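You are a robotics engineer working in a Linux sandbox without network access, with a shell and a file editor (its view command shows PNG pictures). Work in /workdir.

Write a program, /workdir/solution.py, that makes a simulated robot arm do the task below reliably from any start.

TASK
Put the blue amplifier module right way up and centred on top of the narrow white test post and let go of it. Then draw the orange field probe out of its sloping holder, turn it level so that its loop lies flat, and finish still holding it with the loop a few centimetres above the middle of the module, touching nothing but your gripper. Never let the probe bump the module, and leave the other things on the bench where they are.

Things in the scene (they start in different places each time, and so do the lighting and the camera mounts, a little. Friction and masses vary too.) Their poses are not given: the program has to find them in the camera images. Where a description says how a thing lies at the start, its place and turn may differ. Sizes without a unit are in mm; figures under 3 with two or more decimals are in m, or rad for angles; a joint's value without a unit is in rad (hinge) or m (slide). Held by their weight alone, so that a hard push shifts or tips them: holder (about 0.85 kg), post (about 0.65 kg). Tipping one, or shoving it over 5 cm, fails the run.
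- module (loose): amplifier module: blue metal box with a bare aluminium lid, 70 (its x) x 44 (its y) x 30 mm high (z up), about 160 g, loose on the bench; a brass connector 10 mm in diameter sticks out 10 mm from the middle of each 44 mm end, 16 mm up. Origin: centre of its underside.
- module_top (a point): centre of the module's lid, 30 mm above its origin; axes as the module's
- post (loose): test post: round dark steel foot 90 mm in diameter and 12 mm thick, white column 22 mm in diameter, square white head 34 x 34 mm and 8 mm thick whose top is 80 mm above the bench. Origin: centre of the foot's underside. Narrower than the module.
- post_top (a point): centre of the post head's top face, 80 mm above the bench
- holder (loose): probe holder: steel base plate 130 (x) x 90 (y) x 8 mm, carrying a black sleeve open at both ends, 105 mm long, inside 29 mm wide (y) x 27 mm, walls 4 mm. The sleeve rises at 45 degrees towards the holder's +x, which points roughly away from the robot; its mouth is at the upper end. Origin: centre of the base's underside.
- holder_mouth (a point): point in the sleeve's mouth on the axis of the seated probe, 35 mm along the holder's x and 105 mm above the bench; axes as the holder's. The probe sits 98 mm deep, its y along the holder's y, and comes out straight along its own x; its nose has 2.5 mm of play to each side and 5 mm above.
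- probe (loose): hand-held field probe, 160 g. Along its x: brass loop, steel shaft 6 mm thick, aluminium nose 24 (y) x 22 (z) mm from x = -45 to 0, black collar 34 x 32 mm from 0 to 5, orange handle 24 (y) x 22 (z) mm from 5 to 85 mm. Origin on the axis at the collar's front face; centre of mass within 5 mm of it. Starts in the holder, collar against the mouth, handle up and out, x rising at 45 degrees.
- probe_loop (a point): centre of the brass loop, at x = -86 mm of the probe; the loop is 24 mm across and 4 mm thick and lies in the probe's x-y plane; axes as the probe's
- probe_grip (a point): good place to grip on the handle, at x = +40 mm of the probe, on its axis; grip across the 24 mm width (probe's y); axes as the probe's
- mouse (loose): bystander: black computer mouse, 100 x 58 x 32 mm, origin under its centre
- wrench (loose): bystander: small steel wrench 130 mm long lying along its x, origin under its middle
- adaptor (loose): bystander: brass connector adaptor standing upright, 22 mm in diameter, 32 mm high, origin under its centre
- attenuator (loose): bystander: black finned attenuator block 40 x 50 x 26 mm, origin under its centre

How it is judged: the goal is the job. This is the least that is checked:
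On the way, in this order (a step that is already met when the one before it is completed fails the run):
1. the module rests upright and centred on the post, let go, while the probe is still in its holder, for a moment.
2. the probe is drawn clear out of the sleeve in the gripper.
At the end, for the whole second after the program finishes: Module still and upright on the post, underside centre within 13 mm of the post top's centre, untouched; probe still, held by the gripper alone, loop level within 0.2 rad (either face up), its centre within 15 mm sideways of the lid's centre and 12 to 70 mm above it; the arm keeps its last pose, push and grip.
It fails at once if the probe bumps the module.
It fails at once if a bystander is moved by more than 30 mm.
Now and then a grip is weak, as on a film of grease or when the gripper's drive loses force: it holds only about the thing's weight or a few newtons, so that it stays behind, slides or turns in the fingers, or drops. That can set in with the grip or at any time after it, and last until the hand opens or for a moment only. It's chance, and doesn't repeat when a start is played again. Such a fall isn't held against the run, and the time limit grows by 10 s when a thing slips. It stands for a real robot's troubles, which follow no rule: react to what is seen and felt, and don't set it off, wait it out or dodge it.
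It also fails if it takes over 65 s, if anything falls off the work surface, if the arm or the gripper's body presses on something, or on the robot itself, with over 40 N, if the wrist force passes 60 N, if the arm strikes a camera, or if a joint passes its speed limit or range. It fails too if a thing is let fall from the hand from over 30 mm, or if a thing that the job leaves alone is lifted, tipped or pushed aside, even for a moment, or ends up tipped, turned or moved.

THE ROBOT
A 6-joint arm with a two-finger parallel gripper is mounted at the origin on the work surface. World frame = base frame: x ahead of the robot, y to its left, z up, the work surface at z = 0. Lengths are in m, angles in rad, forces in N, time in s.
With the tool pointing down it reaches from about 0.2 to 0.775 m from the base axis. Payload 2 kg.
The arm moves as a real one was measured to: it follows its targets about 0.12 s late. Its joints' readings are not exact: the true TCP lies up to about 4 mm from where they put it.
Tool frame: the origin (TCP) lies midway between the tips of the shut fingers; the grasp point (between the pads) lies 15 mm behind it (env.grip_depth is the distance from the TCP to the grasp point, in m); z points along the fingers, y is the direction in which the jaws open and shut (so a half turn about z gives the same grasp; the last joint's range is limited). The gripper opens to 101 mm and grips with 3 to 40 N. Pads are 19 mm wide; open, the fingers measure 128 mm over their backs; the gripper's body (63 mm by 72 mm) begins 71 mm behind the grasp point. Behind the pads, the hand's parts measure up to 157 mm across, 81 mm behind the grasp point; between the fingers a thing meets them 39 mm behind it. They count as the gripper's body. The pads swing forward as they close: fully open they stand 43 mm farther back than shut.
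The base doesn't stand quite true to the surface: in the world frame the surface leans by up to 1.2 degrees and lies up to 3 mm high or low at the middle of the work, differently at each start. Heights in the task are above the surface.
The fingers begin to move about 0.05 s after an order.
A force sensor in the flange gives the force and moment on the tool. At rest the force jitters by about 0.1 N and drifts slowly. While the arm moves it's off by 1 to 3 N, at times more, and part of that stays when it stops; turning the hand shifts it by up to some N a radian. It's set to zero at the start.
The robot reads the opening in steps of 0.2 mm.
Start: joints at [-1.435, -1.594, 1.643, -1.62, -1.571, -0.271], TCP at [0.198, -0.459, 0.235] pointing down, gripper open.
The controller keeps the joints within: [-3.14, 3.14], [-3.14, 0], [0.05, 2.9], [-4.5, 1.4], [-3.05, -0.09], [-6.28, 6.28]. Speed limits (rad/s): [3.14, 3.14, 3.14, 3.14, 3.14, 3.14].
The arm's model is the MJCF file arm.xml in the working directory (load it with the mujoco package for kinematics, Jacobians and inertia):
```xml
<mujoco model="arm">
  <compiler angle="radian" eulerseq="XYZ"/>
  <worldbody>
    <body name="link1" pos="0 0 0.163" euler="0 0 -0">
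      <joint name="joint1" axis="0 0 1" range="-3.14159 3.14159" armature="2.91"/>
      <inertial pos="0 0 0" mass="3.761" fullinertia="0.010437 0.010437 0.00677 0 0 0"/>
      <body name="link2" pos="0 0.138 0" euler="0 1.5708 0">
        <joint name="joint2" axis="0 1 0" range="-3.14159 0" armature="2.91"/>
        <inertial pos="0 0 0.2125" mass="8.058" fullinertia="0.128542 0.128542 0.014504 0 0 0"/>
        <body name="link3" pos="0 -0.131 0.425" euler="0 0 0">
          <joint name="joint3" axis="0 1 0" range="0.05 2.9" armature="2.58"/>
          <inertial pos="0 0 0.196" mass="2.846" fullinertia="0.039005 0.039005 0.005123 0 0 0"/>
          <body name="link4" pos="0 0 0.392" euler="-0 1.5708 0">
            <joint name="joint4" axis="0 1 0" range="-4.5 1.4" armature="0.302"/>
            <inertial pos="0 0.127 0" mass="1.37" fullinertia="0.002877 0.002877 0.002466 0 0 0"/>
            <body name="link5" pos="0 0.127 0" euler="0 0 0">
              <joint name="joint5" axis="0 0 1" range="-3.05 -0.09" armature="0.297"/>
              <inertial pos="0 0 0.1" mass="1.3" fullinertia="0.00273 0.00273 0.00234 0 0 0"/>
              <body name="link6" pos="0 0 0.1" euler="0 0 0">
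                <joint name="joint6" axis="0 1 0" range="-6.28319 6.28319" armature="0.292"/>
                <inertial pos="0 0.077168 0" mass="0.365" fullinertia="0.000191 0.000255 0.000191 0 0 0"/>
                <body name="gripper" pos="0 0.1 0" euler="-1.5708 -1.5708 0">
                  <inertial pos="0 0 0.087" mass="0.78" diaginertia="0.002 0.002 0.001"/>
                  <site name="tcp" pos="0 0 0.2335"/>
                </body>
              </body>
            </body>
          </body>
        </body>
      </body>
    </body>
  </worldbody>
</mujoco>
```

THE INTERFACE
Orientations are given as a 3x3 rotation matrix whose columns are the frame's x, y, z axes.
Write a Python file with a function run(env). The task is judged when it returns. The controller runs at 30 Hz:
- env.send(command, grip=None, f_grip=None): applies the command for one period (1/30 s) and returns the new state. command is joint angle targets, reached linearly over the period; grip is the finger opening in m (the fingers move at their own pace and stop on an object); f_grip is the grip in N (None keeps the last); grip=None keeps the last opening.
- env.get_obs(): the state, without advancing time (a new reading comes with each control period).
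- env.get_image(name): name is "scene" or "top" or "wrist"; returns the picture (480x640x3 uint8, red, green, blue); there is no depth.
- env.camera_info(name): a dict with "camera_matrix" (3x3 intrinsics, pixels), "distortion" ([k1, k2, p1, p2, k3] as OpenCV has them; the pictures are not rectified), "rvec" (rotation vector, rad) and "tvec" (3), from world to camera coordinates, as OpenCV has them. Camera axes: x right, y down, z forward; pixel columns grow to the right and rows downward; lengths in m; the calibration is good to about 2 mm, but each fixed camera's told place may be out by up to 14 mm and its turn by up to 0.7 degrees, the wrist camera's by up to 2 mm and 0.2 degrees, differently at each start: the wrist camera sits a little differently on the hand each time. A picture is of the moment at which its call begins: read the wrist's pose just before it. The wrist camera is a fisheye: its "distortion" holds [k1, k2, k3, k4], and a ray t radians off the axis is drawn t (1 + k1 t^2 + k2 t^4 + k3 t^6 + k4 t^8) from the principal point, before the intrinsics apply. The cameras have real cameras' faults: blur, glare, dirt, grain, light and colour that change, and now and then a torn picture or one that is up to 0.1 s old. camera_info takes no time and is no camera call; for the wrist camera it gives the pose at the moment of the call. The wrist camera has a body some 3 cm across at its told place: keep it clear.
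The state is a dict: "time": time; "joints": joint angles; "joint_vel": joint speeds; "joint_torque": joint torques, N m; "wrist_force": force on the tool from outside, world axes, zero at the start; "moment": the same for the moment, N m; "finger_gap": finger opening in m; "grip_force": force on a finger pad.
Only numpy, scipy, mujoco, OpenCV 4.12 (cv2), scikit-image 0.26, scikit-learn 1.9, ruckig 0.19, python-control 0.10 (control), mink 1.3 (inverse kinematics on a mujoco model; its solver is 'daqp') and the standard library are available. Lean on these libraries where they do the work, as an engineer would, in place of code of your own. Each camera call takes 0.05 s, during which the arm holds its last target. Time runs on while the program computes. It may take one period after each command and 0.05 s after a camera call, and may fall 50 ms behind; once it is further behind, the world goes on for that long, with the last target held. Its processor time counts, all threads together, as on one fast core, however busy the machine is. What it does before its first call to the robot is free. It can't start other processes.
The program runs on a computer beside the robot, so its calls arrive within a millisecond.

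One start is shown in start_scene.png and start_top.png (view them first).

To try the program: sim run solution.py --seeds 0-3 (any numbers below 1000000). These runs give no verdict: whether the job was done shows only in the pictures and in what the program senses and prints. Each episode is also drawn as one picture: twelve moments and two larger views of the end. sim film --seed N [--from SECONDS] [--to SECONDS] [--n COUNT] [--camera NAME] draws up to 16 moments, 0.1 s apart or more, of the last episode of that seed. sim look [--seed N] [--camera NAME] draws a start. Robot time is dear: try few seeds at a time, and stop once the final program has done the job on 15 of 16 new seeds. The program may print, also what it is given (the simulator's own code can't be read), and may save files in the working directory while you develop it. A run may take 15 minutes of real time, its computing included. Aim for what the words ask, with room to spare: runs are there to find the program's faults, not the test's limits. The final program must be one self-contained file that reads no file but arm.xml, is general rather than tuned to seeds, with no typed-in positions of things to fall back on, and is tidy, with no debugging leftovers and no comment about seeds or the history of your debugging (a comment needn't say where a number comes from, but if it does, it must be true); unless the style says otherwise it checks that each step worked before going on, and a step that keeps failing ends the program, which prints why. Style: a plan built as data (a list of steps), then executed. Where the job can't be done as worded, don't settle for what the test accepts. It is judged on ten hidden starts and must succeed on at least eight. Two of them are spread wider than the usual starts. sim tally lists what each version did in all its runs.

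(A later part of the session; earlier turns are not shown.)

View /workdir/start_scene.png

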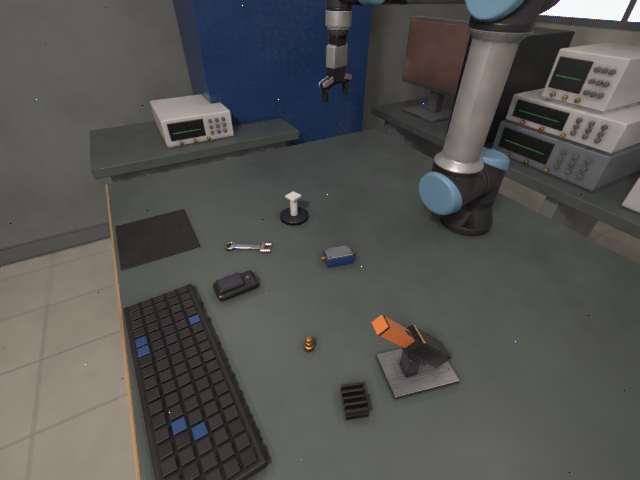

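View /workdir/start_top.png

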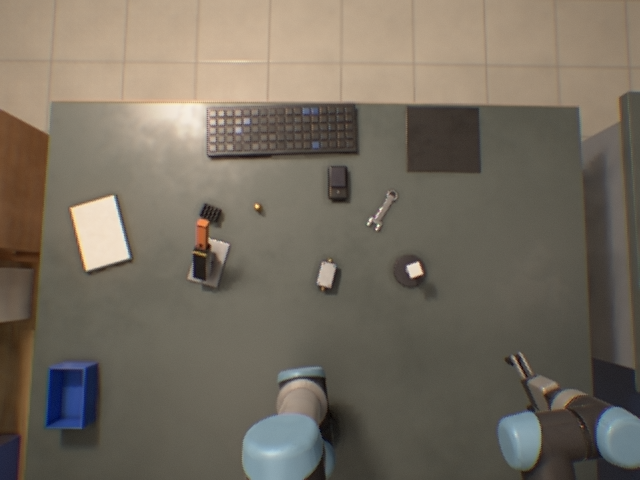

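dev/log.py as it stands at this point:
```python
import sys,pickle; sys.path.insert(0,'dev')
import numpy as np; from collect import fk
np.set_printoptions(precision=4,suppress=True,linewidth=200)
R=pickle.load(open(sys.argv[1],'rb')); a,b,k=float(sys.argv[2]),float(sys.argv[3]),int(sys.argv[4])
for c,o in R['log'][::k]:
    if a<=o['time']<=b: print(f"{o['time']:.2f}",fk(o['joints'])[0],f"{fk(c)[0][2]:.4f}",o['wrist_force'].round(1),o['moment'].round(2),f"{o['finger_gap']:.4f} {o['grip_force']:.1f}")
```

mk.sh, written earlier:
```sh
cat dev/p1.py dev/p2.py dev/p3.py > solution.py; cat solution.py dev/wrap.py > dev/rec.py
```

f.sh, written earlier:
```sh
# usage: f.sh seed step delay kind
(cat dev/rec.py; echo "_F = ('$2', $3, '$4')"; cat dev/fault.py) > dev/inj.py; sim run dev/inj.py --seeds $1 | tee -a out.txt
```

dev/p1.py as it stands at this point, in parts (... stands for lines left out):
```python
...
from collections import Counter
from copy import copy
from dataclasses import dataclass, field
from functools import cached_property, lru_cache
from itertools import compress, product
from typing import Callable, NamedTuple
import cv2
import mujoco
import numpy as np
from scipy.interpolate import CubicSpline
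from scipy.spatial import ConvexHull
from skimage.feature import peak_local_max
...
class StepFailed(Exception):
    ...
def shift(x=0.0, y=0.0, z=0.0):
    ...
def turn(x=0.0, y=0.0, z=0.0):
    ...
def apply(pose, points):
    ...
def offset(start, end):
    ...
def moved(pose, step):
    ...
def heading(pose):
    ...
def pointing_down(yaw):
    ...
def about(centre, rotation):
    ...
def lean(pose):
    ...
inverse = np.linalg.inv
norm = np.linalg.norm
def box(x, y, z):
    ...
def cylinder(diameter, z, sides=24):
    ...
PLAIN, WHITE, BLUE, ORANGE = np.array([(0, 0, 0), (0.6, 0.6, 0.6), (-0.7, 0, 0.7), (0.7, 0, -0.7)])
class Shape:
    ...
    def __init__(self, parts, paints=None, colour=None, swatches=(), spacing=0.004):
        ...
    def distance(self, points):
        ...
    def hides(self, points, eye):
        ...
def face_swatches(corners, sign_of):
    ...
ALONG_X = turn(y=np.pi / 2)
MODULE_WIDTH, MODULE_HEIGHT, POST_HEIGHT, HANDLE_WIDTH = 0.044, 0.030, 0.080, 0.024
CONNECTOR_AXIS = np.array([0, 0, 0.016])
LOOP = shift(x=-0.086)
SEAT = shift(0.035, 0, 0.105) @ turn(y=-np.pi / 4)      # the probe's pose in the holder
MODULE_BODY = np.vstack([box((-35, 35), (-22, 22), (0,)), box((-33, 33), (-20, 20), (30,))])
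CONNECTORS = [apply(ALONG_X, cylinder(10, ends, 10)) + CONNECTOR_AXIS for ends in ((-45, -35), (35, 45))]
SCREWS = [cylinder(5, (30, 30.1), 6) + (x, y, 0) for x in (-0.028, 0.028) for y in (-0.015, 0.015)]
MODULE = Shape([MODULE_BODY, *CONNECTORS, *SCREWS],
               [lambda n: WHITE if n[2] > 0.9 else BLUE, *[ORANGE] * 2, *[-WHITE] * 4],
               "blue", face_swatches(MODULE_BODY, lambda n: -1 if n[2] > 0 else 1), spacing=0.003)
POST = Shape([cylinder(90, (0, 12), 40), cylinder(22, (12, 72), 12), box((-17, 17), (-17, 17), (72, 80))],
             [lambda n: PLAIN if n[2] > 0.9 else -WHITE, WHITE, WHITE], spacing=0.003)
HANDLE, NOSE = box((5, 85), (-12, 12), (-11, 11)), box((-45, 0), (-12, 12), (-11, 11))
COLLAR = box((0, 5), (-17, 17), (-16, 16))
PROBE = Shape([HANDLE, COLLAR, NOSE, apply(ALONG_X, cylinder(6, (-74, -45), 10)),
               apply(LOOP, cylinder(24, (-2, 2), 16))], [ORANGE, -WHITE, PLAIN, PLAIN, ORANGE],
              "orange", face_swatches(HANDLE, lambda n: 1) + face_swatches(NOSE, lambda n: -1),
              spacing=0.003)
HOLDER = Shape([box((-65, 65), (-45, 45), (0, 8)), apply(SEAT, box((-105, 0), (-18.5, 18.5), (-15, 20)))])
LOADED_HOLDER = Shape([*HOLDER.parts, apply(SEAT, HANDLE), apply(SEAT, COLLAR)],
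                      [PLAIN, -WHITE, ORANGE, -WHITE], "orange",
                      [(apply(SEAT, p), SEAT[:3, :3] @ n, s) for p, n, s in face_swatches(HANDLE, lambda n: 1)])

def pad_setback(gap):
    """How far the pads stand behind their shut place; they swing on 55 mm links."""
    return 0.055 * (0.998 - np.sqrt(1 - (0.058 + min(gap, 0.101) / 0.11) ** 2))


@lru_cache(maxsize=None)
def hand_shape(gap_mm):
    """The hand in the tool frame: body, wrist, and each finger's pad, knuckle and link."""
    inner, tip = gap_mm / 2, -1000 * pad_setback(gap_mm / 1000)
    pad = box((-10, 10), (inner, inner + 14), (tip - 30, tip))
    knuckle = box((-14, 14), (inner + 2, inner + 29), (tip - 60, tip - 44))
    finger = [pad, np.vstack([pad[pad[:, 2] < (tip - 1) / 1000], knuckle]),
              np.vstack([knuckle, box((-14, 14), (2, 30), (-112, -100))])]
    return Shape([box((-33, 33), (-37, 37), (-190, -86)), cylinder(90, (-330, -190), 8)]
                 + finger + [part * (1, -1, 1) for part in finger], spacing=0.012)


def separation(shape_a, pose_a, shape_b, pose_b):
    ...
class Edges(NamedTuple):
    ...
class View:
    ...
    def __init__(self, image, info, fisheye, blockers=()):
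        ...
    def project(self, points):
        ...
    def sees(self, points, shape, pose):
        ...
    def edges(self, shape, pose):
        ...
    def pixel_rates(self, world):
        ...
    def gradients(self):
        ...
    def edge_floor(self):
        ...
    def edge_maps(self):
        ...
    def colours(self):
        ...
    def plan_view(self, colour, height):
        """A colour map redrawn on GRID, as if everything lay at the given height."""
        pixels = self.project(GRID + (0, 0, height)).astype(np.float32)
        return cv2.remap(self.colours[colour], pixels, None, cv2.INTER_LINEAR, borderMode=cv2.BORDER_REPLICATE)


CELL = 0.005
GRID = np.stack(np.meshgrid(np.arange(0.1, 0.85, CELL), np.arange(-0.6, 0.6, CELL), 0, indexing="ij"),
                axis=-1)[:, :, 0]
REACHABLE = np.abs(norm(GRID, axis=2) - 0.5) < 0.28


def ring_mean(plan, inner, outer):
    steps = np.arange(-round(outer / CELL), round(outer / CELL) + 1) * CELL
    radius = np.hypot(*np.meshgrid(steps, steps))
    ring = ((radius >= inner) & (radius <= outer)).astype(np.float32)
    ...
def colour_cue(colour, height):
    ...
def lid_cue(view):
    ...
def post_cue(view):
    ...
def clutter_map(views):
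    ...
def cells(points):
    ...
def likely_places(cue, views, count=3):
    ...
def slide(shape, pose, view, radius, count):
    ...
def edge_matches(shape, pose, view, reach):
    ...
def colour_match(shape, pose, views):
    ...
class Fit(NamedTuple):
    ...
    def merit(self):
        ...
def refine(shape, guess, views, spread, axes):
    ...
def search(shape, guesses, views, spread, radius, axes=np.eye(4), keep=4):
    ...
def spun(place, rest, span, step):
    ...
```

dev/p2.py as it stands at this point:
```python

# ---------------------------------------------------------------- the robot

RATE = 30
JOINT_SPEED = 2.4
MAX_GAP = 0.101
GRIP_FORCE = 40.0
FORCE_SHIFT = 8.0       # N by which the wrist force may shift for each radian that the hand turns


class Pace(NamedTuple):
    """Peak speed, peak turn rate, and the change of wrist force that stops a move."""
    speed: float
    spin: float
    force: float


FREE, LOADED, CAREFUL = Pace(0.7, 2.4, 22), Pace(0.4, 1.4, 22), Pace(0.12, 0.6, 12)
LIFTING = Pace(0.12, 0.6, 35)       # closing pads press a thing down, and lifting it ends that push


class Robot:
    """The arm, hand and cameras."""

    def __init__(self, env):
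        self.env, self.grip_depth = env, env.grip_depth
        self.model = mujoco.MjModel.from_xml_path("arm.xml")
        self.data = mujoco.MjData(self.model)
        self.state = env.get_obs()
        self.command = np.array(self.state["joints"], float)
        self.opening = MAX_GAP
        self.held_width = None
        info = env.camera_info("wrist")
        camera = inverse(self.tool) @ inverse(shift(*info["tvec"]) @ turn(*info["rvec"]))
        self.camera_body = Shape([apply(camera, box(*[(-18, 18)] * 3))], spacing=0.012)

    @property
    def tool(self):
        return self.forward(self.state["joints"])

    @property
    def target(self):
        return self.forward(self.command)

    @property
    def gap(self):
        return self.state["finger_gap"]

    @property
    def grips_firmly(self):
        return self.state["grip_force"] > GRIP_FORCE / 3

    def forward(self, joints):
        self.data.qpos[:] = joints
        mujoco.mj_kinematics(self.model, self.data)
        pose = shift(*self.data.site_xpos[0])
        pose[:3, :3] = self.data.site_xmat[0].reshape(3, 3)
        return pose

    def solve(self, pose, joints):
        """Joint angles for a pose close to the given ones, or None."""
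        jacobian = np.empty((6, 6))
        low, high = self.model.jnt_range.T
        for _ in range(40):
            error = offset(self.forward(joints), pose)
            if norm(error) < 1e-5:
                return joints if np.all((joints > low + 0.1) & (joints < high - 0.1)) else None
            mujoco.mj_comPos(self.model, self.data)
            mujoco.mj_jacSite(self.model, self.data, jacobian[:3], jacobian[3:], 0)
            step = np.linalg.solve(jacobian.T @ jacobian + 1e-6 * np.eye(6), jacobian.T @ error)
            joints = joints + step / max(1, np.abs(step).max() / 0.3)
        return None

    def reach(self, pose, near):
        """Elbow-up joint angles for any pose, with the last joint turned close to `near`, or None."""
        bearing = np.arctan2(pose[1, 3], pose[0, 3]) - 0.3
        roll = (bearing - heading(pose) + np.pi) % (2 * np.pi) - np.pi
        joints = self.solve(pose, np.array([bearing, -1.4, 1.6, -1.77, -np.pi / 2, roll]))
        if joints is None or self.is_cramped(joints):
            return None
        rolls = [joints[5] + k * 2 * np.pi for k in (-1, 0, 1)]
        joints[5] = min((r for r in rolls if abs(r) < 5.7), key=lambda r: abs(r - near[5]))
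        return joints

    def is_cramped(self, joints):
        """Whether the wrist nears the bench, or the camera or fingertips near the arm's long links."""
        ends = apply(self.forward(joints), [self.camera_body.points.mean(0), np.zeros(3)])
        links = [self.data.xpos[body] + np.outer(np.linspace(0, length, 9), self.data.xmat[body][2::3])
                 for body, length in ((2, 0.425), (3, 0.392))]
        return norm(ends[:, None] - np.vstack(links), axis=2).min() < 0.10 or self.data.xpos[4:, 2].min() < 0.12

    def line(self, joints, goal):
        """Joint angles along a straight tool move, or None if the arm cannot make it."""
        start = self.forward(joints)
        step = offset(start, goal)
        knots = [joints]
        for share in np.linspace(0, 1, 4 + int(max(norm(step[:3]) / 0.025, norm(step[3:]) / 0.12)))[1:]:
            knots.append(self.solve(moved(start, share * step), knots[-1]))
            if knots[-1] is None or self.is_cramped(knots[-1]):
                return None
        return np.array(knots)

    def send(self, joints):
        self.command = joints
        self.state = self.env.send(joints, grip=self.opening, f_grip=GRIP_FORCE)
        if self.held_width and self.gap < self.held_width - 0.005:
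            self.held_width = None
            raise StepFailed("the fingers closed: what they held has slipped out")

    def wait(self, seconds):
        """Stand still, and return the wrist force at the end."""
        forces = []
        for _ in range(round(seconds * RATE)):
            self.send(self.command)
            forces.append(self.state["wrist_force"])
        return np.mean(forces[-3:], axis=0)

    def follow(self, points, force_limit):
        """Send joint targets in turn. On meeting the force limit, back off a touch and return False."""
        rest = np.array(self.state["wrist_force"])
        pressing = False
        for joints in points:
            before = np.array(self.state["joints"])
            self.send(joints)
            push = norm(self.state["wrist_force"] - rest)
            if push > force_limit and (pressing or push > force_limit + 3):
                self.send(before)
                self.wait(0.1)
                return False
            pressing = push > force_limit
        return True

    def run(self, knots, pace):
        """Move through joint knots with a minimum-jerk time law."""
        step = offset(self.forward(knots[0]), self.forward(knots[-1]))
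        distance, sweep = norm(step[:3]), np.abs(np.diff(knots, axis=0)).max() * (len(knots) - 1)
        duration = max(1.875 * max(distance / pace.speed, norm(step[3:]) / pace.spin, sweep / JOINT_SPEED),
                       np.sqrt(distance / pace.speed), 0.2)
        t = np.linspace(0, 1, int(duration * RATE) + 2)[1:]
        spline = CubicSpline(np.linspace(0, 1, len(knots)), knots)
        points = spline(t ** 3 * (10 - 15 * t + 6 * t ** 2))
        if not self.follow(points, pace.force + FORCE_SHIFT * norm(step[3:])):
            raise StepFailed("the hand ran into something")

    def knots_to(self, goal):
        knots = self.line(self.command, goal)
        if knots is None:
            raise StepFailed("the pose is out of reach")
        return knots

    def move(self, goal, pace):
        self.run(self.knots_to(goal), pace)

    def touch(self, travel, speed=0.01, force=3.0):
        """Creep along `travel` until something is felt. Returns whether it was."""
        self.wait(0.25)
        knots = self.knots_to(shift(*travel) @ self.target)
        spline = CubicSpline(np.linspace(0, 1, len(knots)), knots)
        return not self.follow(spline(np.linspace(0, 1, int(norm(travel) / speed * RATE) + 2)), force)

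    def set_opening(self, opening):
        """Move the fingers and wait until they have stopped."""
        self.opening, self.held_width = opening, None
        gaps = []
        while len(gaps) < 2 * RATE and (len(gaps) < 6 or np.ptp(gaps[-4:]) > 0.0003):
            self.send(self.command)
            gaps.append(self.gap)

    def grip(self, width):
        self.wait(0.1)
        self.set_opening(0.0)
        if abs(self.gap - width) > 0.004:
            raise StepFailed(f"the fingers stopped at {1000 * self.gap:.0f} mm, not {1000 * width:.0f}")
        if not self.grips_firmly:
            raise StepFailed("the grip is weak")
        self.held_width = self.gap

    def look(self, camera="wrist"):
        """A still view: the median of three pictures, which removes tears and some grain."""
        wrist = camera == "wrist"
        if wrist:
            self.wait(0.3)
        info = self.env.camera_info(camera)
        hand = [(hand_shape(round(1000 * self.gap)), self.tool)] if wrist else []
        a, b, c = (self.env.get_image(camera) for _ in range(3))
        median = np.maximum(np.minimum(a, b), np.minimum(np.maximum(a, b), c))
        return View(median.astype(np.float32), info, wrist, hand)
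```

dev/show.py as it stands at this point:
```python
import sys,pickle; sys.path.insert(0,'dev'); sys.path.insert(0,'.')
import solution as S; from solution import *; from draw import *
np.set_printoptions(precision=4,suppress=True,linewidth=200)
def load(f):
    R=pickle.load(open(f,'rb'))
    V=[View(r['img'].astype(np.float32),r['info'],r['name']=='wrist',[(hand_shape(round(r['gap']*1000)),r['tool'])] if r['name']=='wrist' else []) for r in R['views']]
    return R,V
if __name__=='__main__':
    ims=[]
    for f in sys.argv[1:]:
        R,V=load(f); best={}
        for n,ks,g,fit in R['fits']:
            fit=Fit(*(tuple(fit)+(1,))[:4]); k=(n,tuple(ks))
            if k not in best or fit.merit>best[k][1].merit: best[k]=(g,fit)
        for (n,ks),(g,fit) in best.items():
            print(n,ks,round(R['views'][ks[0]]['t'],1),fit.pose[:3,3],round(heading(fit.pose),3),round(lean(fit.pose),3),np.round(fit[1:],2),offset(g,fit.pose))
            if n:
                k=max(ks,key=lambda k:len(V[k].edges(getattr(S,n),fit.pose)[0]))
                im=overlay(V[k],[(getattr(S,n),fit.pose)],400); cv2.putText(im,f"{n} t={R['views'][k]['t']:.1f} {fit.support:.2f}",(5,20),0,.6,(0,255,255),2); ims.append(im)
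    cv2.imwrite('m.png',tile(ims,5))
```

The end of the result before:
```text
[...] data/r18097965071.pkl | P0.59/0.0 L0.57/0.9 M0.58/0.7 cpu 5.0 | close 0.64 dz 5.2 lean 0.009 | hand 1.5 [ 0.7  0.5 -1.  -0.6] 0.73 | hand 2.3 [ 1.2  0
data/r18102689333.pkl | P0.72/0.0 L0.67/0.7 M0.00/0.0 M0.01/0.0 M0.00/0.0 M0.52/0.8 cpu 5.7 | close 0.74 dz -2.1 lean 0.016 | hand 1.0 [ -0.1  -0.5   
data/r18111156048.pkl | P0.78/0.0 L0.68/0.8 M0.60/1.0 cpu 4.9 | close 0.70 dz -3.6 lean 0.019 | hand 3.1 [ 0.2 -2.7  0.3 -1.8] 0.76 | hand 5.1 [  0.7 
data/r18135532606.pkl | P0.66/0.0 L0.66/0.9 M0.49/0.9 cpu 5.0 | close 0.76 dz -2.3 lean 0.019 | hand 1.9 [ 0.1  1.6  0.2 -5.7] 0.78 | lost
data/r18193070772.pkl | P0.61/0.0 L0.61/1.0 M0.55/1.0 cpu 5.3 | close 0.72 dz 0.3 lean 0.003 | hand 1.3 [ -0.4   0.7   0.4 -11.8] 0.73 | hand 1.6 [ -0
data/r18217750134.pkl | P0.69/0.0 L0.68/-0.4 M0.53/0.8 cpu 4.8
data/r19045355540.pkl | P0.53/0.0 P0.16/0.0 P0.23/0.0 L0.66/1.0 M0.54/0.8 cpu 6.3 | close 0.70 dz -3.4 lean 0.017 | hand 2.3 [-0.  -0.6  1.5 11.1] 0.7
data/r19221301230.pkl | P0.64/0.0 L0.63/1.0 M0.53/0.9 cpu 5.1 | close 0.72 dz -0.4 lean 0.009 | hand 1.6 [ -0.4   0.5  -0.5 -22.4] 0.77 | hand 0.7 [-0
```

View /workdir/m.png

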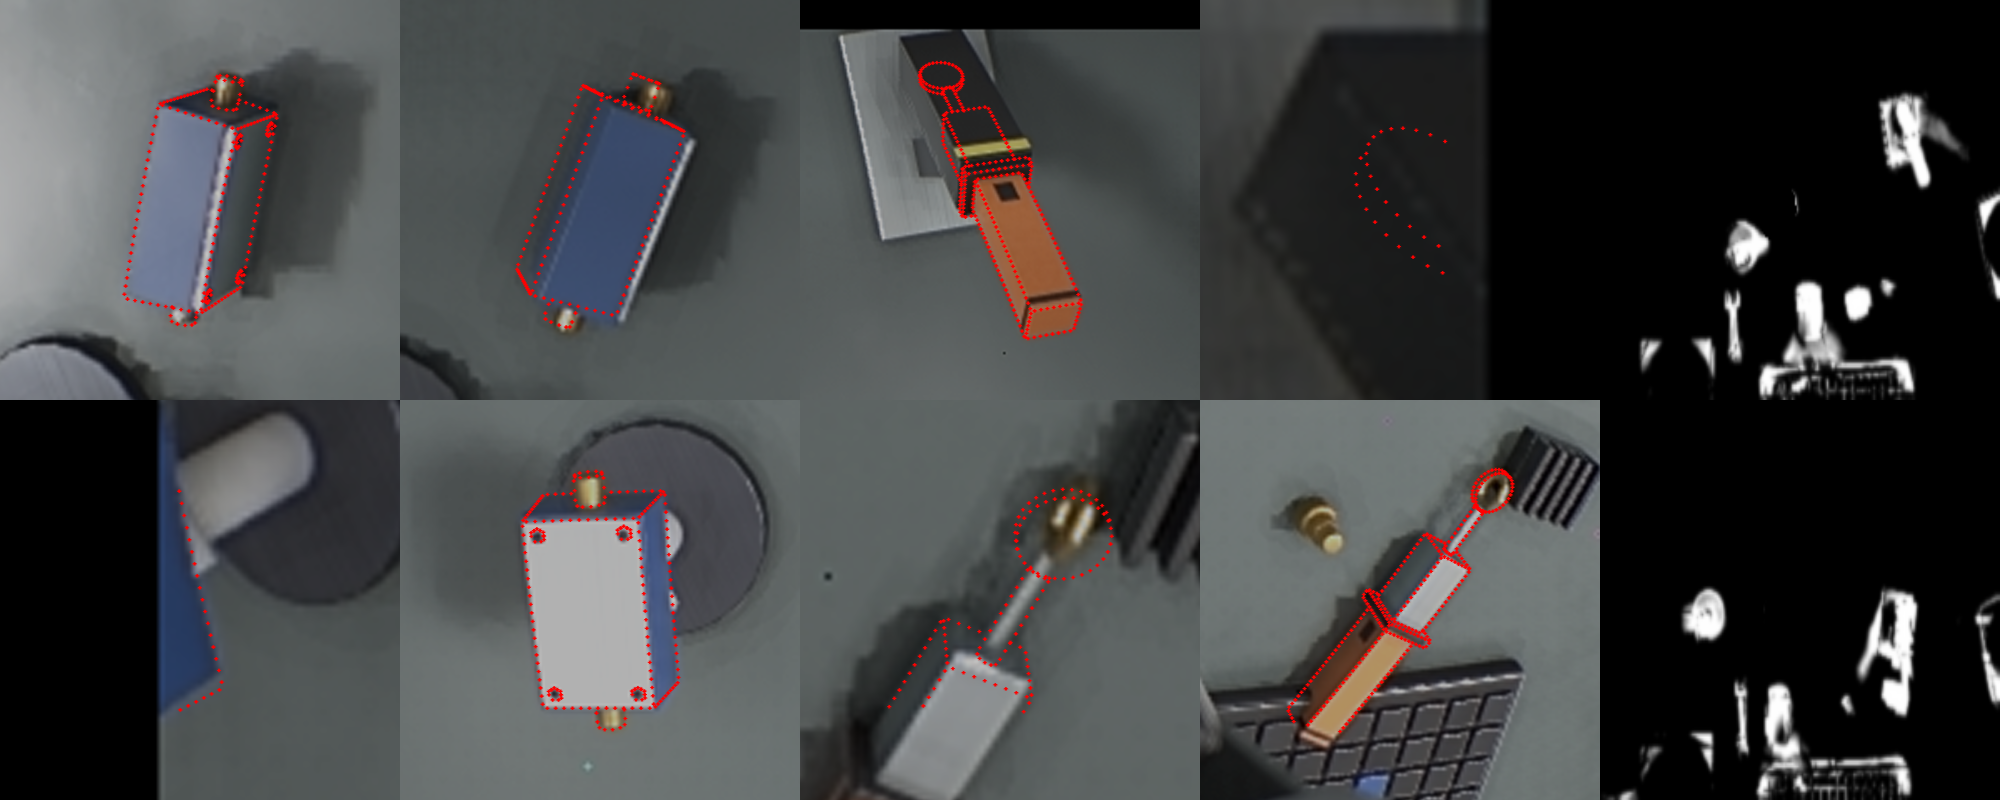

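```bash
cd /workdir; python - <<'E'
def sub(a,b):
    global s
    assert a in s,a; s=s.replace(a,b)
s=open('dev/p1.py').read()
sub('''def hand_shape(gap_mm):
    """The hand in the tool frame: body, wrist, and each finger's pad, knuckle and link."""''','''def hand_shape(gap_mm, body_front=-86):
    """The hand in the tool frame: body, wrist, and each finger's pad, knuckle and link."""''')
sub("(-190, -86))","(-190, body_front))")
sub("np.abs(norm(GRID, axis=2) - 0.5) < 0.28","np.abs(norm(GRID, axis=2) - 0.49) < 0.27")
open('dev/p1.py','w').write(s)
s=open('dev/p2.py').read()
sub("        hand = [(hand_shape(round(1000 * self.gap)), self.tool)]","        # The front of the gripper's body tapers, and hides little.\n        hand = [(hand_shape(round(1000 * self.gap), body_front=-114), self.tool)]")
open('dev/p2.py','w').write(s)
E
sed -i "s/round(r\['gap'\]\*1000))/round(r['gap']*1000),-114)/" dev/show.py; sh dev/mk.sh
rm out.txt; sh dev/f.sh 7 level 1.0 drop; sh dev/f.sh 8 level 0.5 weak;  sh dev/f.sh 12 "carry" 1.3 drop
```

```text
seed 7: ran (37.21 s, 2.83 s of it while the program computed)
  peaks (forces smoothed over 0.04 s; joint_speed as a share of its limit): {'wrist_N': 10.47, 'joint_speed': 0.75}
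  printed:
    inject ('level', 1.0, 'drop') 25.44
    26.0 s: could not level the probe beside the module: the fingers closed: what they held has slipped out.
    34.3 s: could not grasp the probe: something is in the way of the fingers.
    35.0 s: could not free the hand: the pose is out of reach.
    35.6 s: could not free the hand: the pose is out of reach.
    35.9 s: could not free the hand: the pose is out of reach.
    Giving up: that step has failed 3 times.
    steps [0.0, 4.1, 6.4, 10.7, 12.0, 15.0, 17.3, 17.9, 21.9, 24.4, 26.0, 26.5, 28.8, 34.3, 35.0, 35.6] in-hand [1.0, 0.7, 4.2]
    data/r19634603110.pkl
seed 7 drawn, picture: /workdir/pics/film_19_7.png
1 run
seed 8: ran (29.67 s, 1.83 s of it while the program computed)
  peaks (forces smoothed over 0.04 s; joint_speed as a share of its limit): {'wrist_N': 8.43, 'joint_speed': 0.75}
  printed:
    inject ('level', 0.5, 'weak') 26.11
    27.6 s: could not level the probe beside the module: the grip has gone weak.
    28.3 s: could not free the hand: there is no clear way to the next pose.
    28.3 s: could not free the hand: there is no clear way to the next pose.
    28.3 s: could not free the hand: there is no clear way to the next pose.
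    Giving up: that step has failed 3 times.
    steps [0.0, 4.1, 6.2, 11.9, 13.2, 16.5, 19.3, 19.8, 23.1, 25.6, 27.6, 28.3, 28.3] in-hand [1.3, 0.7, 2.9, 73.9]
    data/r19761732001.pkl
seed 8 drawn, picture: /workdir/pics/film_20_8.png
1 run
seed 12: ran (61.78 s, 3.97 s of it while the program computed)
  peaks (forces smoothed over 0.04 s; joint_speed as a share of its limit): {'wrist_N': 21.6, 'joint_speed': 0.75}
  printed:
    inject ('carry', 1.3, 'drop') 12.47
    13.0 s: could not carry the module to the post: the fingers closed: what they held has slipped out.
    The loop is 44 mm above the lid, 1.3 mm off its centre and 0.01 rad off level.
    Done.
    steps [0.0, 4.1, 6.6, 9.9, 11.1, 13.0, 14.1, 16.4, 19.4, 33.0, 40.1, 41.3, 44.8, 47.2, 47.7, 51.4, 53.9, 58.5] in-hand [1.5, 1.2, 1.8, 3.8, 1.4, 0.8]
    data/r19976080548.pkl
seed 12 drawn, picture: /workdir/pics/film_21_12.png
1 run
```

```bash
cd /workdir; python dev/show.py data/r19761732001.pkl | tail -2; cp m.png m2.png; python dev/show.py data/r19634603110.pkl | tail -5;  python dev/log.py data/r19634603110.pkl 33 34.5 4; python dev/log.py data/r19976080548.pkl 19.4 40 15;  python - <<'E'
import sys; sys.path.insert(0,'dev')
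from show import *
R,V=load('data/r19761732001.pkl')
P=[(R['views'][ks[0]]['tool'],Fit(*f)) for n,ks,g,f in R['fits'] if n=='PROBE']
T,f=max((p for p in P if p[0] is P[-1][0]),key=lambda p:p[1].merit); ih=inverse(T)@f.pose; print(ih, apply(inverse(ih),(0,0,-.015)))
a=cv2.imread('m.png'); b=cv2.imread('m2.png'); cv2.imwrite('m.png',np.vstack([a[-800:],b[-400:]]))
E
```

View /workdir/m.png

View /workdir/pics/film_19_7.png

```text
PROBE (10,) 25.6 [0.5341 0.1871 0.1964] -0.016 0.783 [0.76 0.41 0.63] [-0.0004  0.0001  0.0019  0.0093 -0.0087 -0.0038]
PROBE (11,) 27.6 [ 0.5564 -0.0618  0.1363] 0.793 0.525 [0.76 0.25 0.54] [-0.0012 -0.0028 -0.0053 -0.0055 -0.005   0.0026]
POST (12, 13) 27.5 [ 0.5208 -0.3478 -0.0002] 0.94 0.019 [0.51 0.   0.79] [-0.0004  0.0018  0.004  -0.0031  0.0042 -0.0812]
HOLDER (12, 13) 27.5 [0.4453 0.3203 0.0063] -0.252 0.037 [0.75 0.   0.93] [-0.0014 -0.0033  0.0013  0.0104 -0.013   0.0034]
PROBE (12, 13) 27.5 [0.5972 0.2376 0.0233] -0.405 0.272 [0.52 0.67 0.88] [-0.0014 -0.0013  0.0063  0.2257 -0.1661 -0.0458]
MODULE (12, 13) 27.5 [ 0.523  -0.3501  0.0789] 3.13 0.003 [0.75 0.83 0.92] [ 0.0021 -0.0024 -0.0009 -0.0011 -0.0028  0.14  ]
PROBE (14,) 31.7 [0.5817 0.2487 0.0104] -0.404 0.238 [0.43 0.72 0.81] [-0.0035  0.0051 -0.0129 -0.0056  0.0957  0.0019]
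33.11 [0.6553 0.2111 0.0325] 0.0309 [-2.3 -5.9 -1.5] [-0.87 -0.88  0.13] 0.0400 0.0
33.24 [0.654  0.2123 0.0305] 0.0289 [-2.7 -6.2 -1.6] [-0.87 -0.88  0.14] 0.0400 0.0
33.38 [0.6527 0.2134 0.0286] 0.0270 [-2.1 -6.  -1.8] [-0.87 -0.87  0.13] 0.0400 0.0
33.51 [0.6514 0.2146 0.0266] 0.0250 [-2.3 -6.2 -1.5] [-0.86 -0.87  0.11] 0.0400 0.0
33.64 [0.6501 0.2157 0.0246] 0.0230 [-3.1 -6.2 -2.1] [-0.86 -0.87  0.13] 0.0400 0.0
33.77 [0.6488 0.2168 0.0227] 0.0211 [-2.8 -5.9 -1.2] [-0.86 -0.87  0.13] 0.0400 0.0
33.91 [0.6474 0.218  0.0207] 0.0191 [-2.8 -6.  -1.8] [-0.88 -0.87  0.14] 0.0400 0.0
34.04 [0.6461 0.2191 0.0188] 0.0171 [-2.8 -6.  -1.5] [-0.87 -0.88  0.14] 0.0400 0.0
34.17 [0.6449 0.2203 0.0169] 0.0152 [-1.9 -6.2  2.3] [-0.54 -0.43  0.1 ] 0.0400 1.6
34.31 [0.6448 0.2204 0.0167] 0.0169 [-1.2 -7.7  1.8] [-0.89 -0.65  0.25] 0.0400 1.7
34.44 [0.6449 0.2203 0.0169] 0.0169 [-2.8 -5.9 -1.5] [-0.87 -0.87  0.13] 0.0451 0.0
19.93 [ 0.559  -0.1793  0.1889] 0.1872 [2.1 2.6 0.6] [-0.16  0.09  0.04] 0.1009 0.0
20.43 [ 0.5504 -0.1574  0.1666] 0.1579 [3.5 1.  1.6] [-0.11 -0.02  0.05] 0.1009 0.0
20.93 [ 0.5252 -0.1097  0.1216] 0.1124 [ 2.2  2.3 -0.3] [ 0.12 -0.31 -0.03] 0.1009 0.0
21.43 [ 0.4969 -0.069   0.0876] 0.0833 [3.6 0.1 0.6] [ 0.47 -0.64 -0.11] 0.1009 0.0
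21.93 [ 0.4846 -0.0531  0.0758] 0.0753 [ 2.5 -1.4  1. ] [ 0.6  -0.79 -0.13] 0.1009 0.0
22.65 [ 0.4839 -0.0523  0.0752] 0.0732 [ 2.7 -1.4  0.8] [ 0.61 -0.79 -0.11] 0.1009 0.0
23.15 [ 0.4661 -0.0642  0.0302] 0.0299 [ 1.8 -1.5  0.9] [ 0.67 -0.77 -0.1 ] 0.1009 0.0
23.65 [ 0.4633 -0.0662  0.0252] 0.0234 [ 2.6 -1.4  0.1] [ 0.65 -0.77 -0.1 ] 0.1009 0.0
24.15 [ 0.4586 -0.0696  0.0171] 0.0153 [ 2.  -1.1  0.8] [ 0.63 -0.75 -0.11] 0.1009 0.0
24.65 [ 0.4538 -0.0729  0.0089] 0.0072 [ 2.7 -1.3  1.3] [ 0.66 -0.77 -0.11] 0.1009 0.0
25.15 [ 0.449  -0.0762  0.0008] -0.0010 [ 2.1 -1.3  0.5] [ 0.64 -0.78 -0.1 ] 0.1009 0.0
25.65 [ 0.4474 -0.0777 -0.0016] -0.0026 [ 2.1  2.6 20.5] [ 0.    2.32 -0.68] 0.0881 52.5
26.15 [ 0.4472 -0.0776  0.0192] 0.0224 [ 2.9 -1.7 -0. ] [ 0.74 -0.93 -0.1 ] 0.0875 67.1
26.65 [ 0.4501 -0.0753  0.0216] 0.0217 [ 2.4 -1.4 -0.5] [ 0.69 -0.84 -0.07] 0.0875 67.1
27.15 [ 0.4656 -0.0644  0.0189] 0.0194 [ 2.3 -1.8 -0.1] [-0.04  0.25 -0.06] 0.0875 67.1
27.65 [ 0.479  -0.0555  0.0175] 0.0180 [ 1.6 -1.4 -1.8] [-0.62  1.1  -0.02] 0.0875 67.1
28.15 [ 0.4806 -0.0546  0.0178] 0.0176 [ 2.7 -0.9 -0.9] [-0.65  1.14 -0.03] 0.0875 67.1
28.65 [ 0.4806 -0.0546  0.0128] 0.0116 [ 3.1 -0.8 -0.8] [-0.64  1.18 -0.04] 0.0875 67.1
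29.15 [ 0.4806 -0.0546  0.0068] 0.0056 [ 2.8 -0.9 -0.6] [-0.64  1.16 -0.05] 0.0875 67.1
29.65 [ 0.4806 -0.0546  0.0009] -0.0003 [ 2.8 -0.8 -1.1] [-0.65  1.15 -0.04] 0.0875 67.1
30.15 [ 0.4807 -0.0546 -0.0003] -0.0003 [ 2.9 -1.1  0.4] [-0.52  0.95 -0.04] 0.1007 0.0
30.65 [ 0.4573 -0.0715  0.0403] 0.0486 [ 1.8 -2.   1.3] [-0.53  0.95 -0.05] 0.1009 0.0
31.15 [ 0.4518 -0.0741  0.0505] 0.0526 [ 3.  -0.5  0.2] [-0.53  0.94 -0.03] 0.1009 0.0
31.65 [ 0.4533 -0.0729  0.0737] 0.0841 [ 4.3 -1.3  1.1] [-0.49  0.57 -0.02] 0.1009 0.0
32.15 [ 0.4603 -0.069   0.1297] 0.1411 [3.7 1.8 0.5] [-0.24  0.2   0.01] 0.1009 0.0
32.65 [ 0.4644 -0.0659  0.1594] 0.1600 [1.8 2.6 0.3] [-0.1   0.09  0.04] 0.1009 0.0
33.42 [ 0.4644 -0.0659  0.16  ] 0.1599 [1.6 2.4 0.4] [-0.09  0.07  0.05] 0.0901 0.0
33.92 [ 0.4643 -0.0662  0.1569] 0.1553 [2.4 2.  0.6] [-0.11  0.11  0.04] 0.0621 0.0
34.42 [ 0.4636 -0.0672  0.1457] 0.1424 [2.1 1.6 0.7] [-0.06  0.15 -0.01] 0.0621 0.0
34.92 [ 0.462  -0.0684  0.1284] 0.1243 [2.8 0.  0.9] [ 0.06  0.18 -0.09] 0.0621 0.0
35.42 [ 0.4594 -0.0693  0.1109] 0.1077 [ 1.9 -1.5  1. ] [ 0.13  0.06 -0.06] 0.0621 0.0
35.92 [ 0.4573 -0.0697  0.0995] 0.0980 [ 0.1 -0.6  0. ] [ 0.07  0.01 -0.02] 0.0621 0.0
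36.42 [ 0.4565 -0.0698  0.096 ] 0.0959 [-0.2  0.1  0.3] [ 0.06  0.   -0.01] 0.0621 0.0
37.13 [ 0.4571 -0.0701  0.0919] 0.0748 [0.5 1.  2.7] [0.03 0.   0.03] 0.0621 0.0
37.63 [ 0.4593 -0.0714  0.0451] 0.0451 [-0.3 -0.4  0.8] [ 0.05 -0.01  0.  ] 0.0621 0.0
38.13 [ 0.4595 -0.0716  0.0372] 0.0351 [-0.3  0.1  0.4] [ 0.05 -0.01 -0.01] 0.0621 0.0
38.63 [ 0.4596 -0.0718  0.0272] 0.0251 [-0.5 -0.   0.8] [ 0.06 -0.01 -0.  ] 0.0621 0.0
39.13 [ 0.4598 -0.072   0.0172] 0.0151 [-0.5 -0.1  0.4] [ 0.05 -0.02 -0.  ] 0.0621 0.0
39.63 [ 0.4599 -0.0722  0.0072] 0.0051 [-0.1 -0.5  0.9] [ 0.05  0.   -0.  ] 0.0621 0.0
[[-0.2495 -0.002   0.9684  0.0046]
 [-0.0033  1.      0.0012  0.0001]
 [-0.9684 -0.0029 -0.2495  0.0183]
 [ 0.      0.      0.      1.    ]] [ 0.0334 -0.      0.0039]
```

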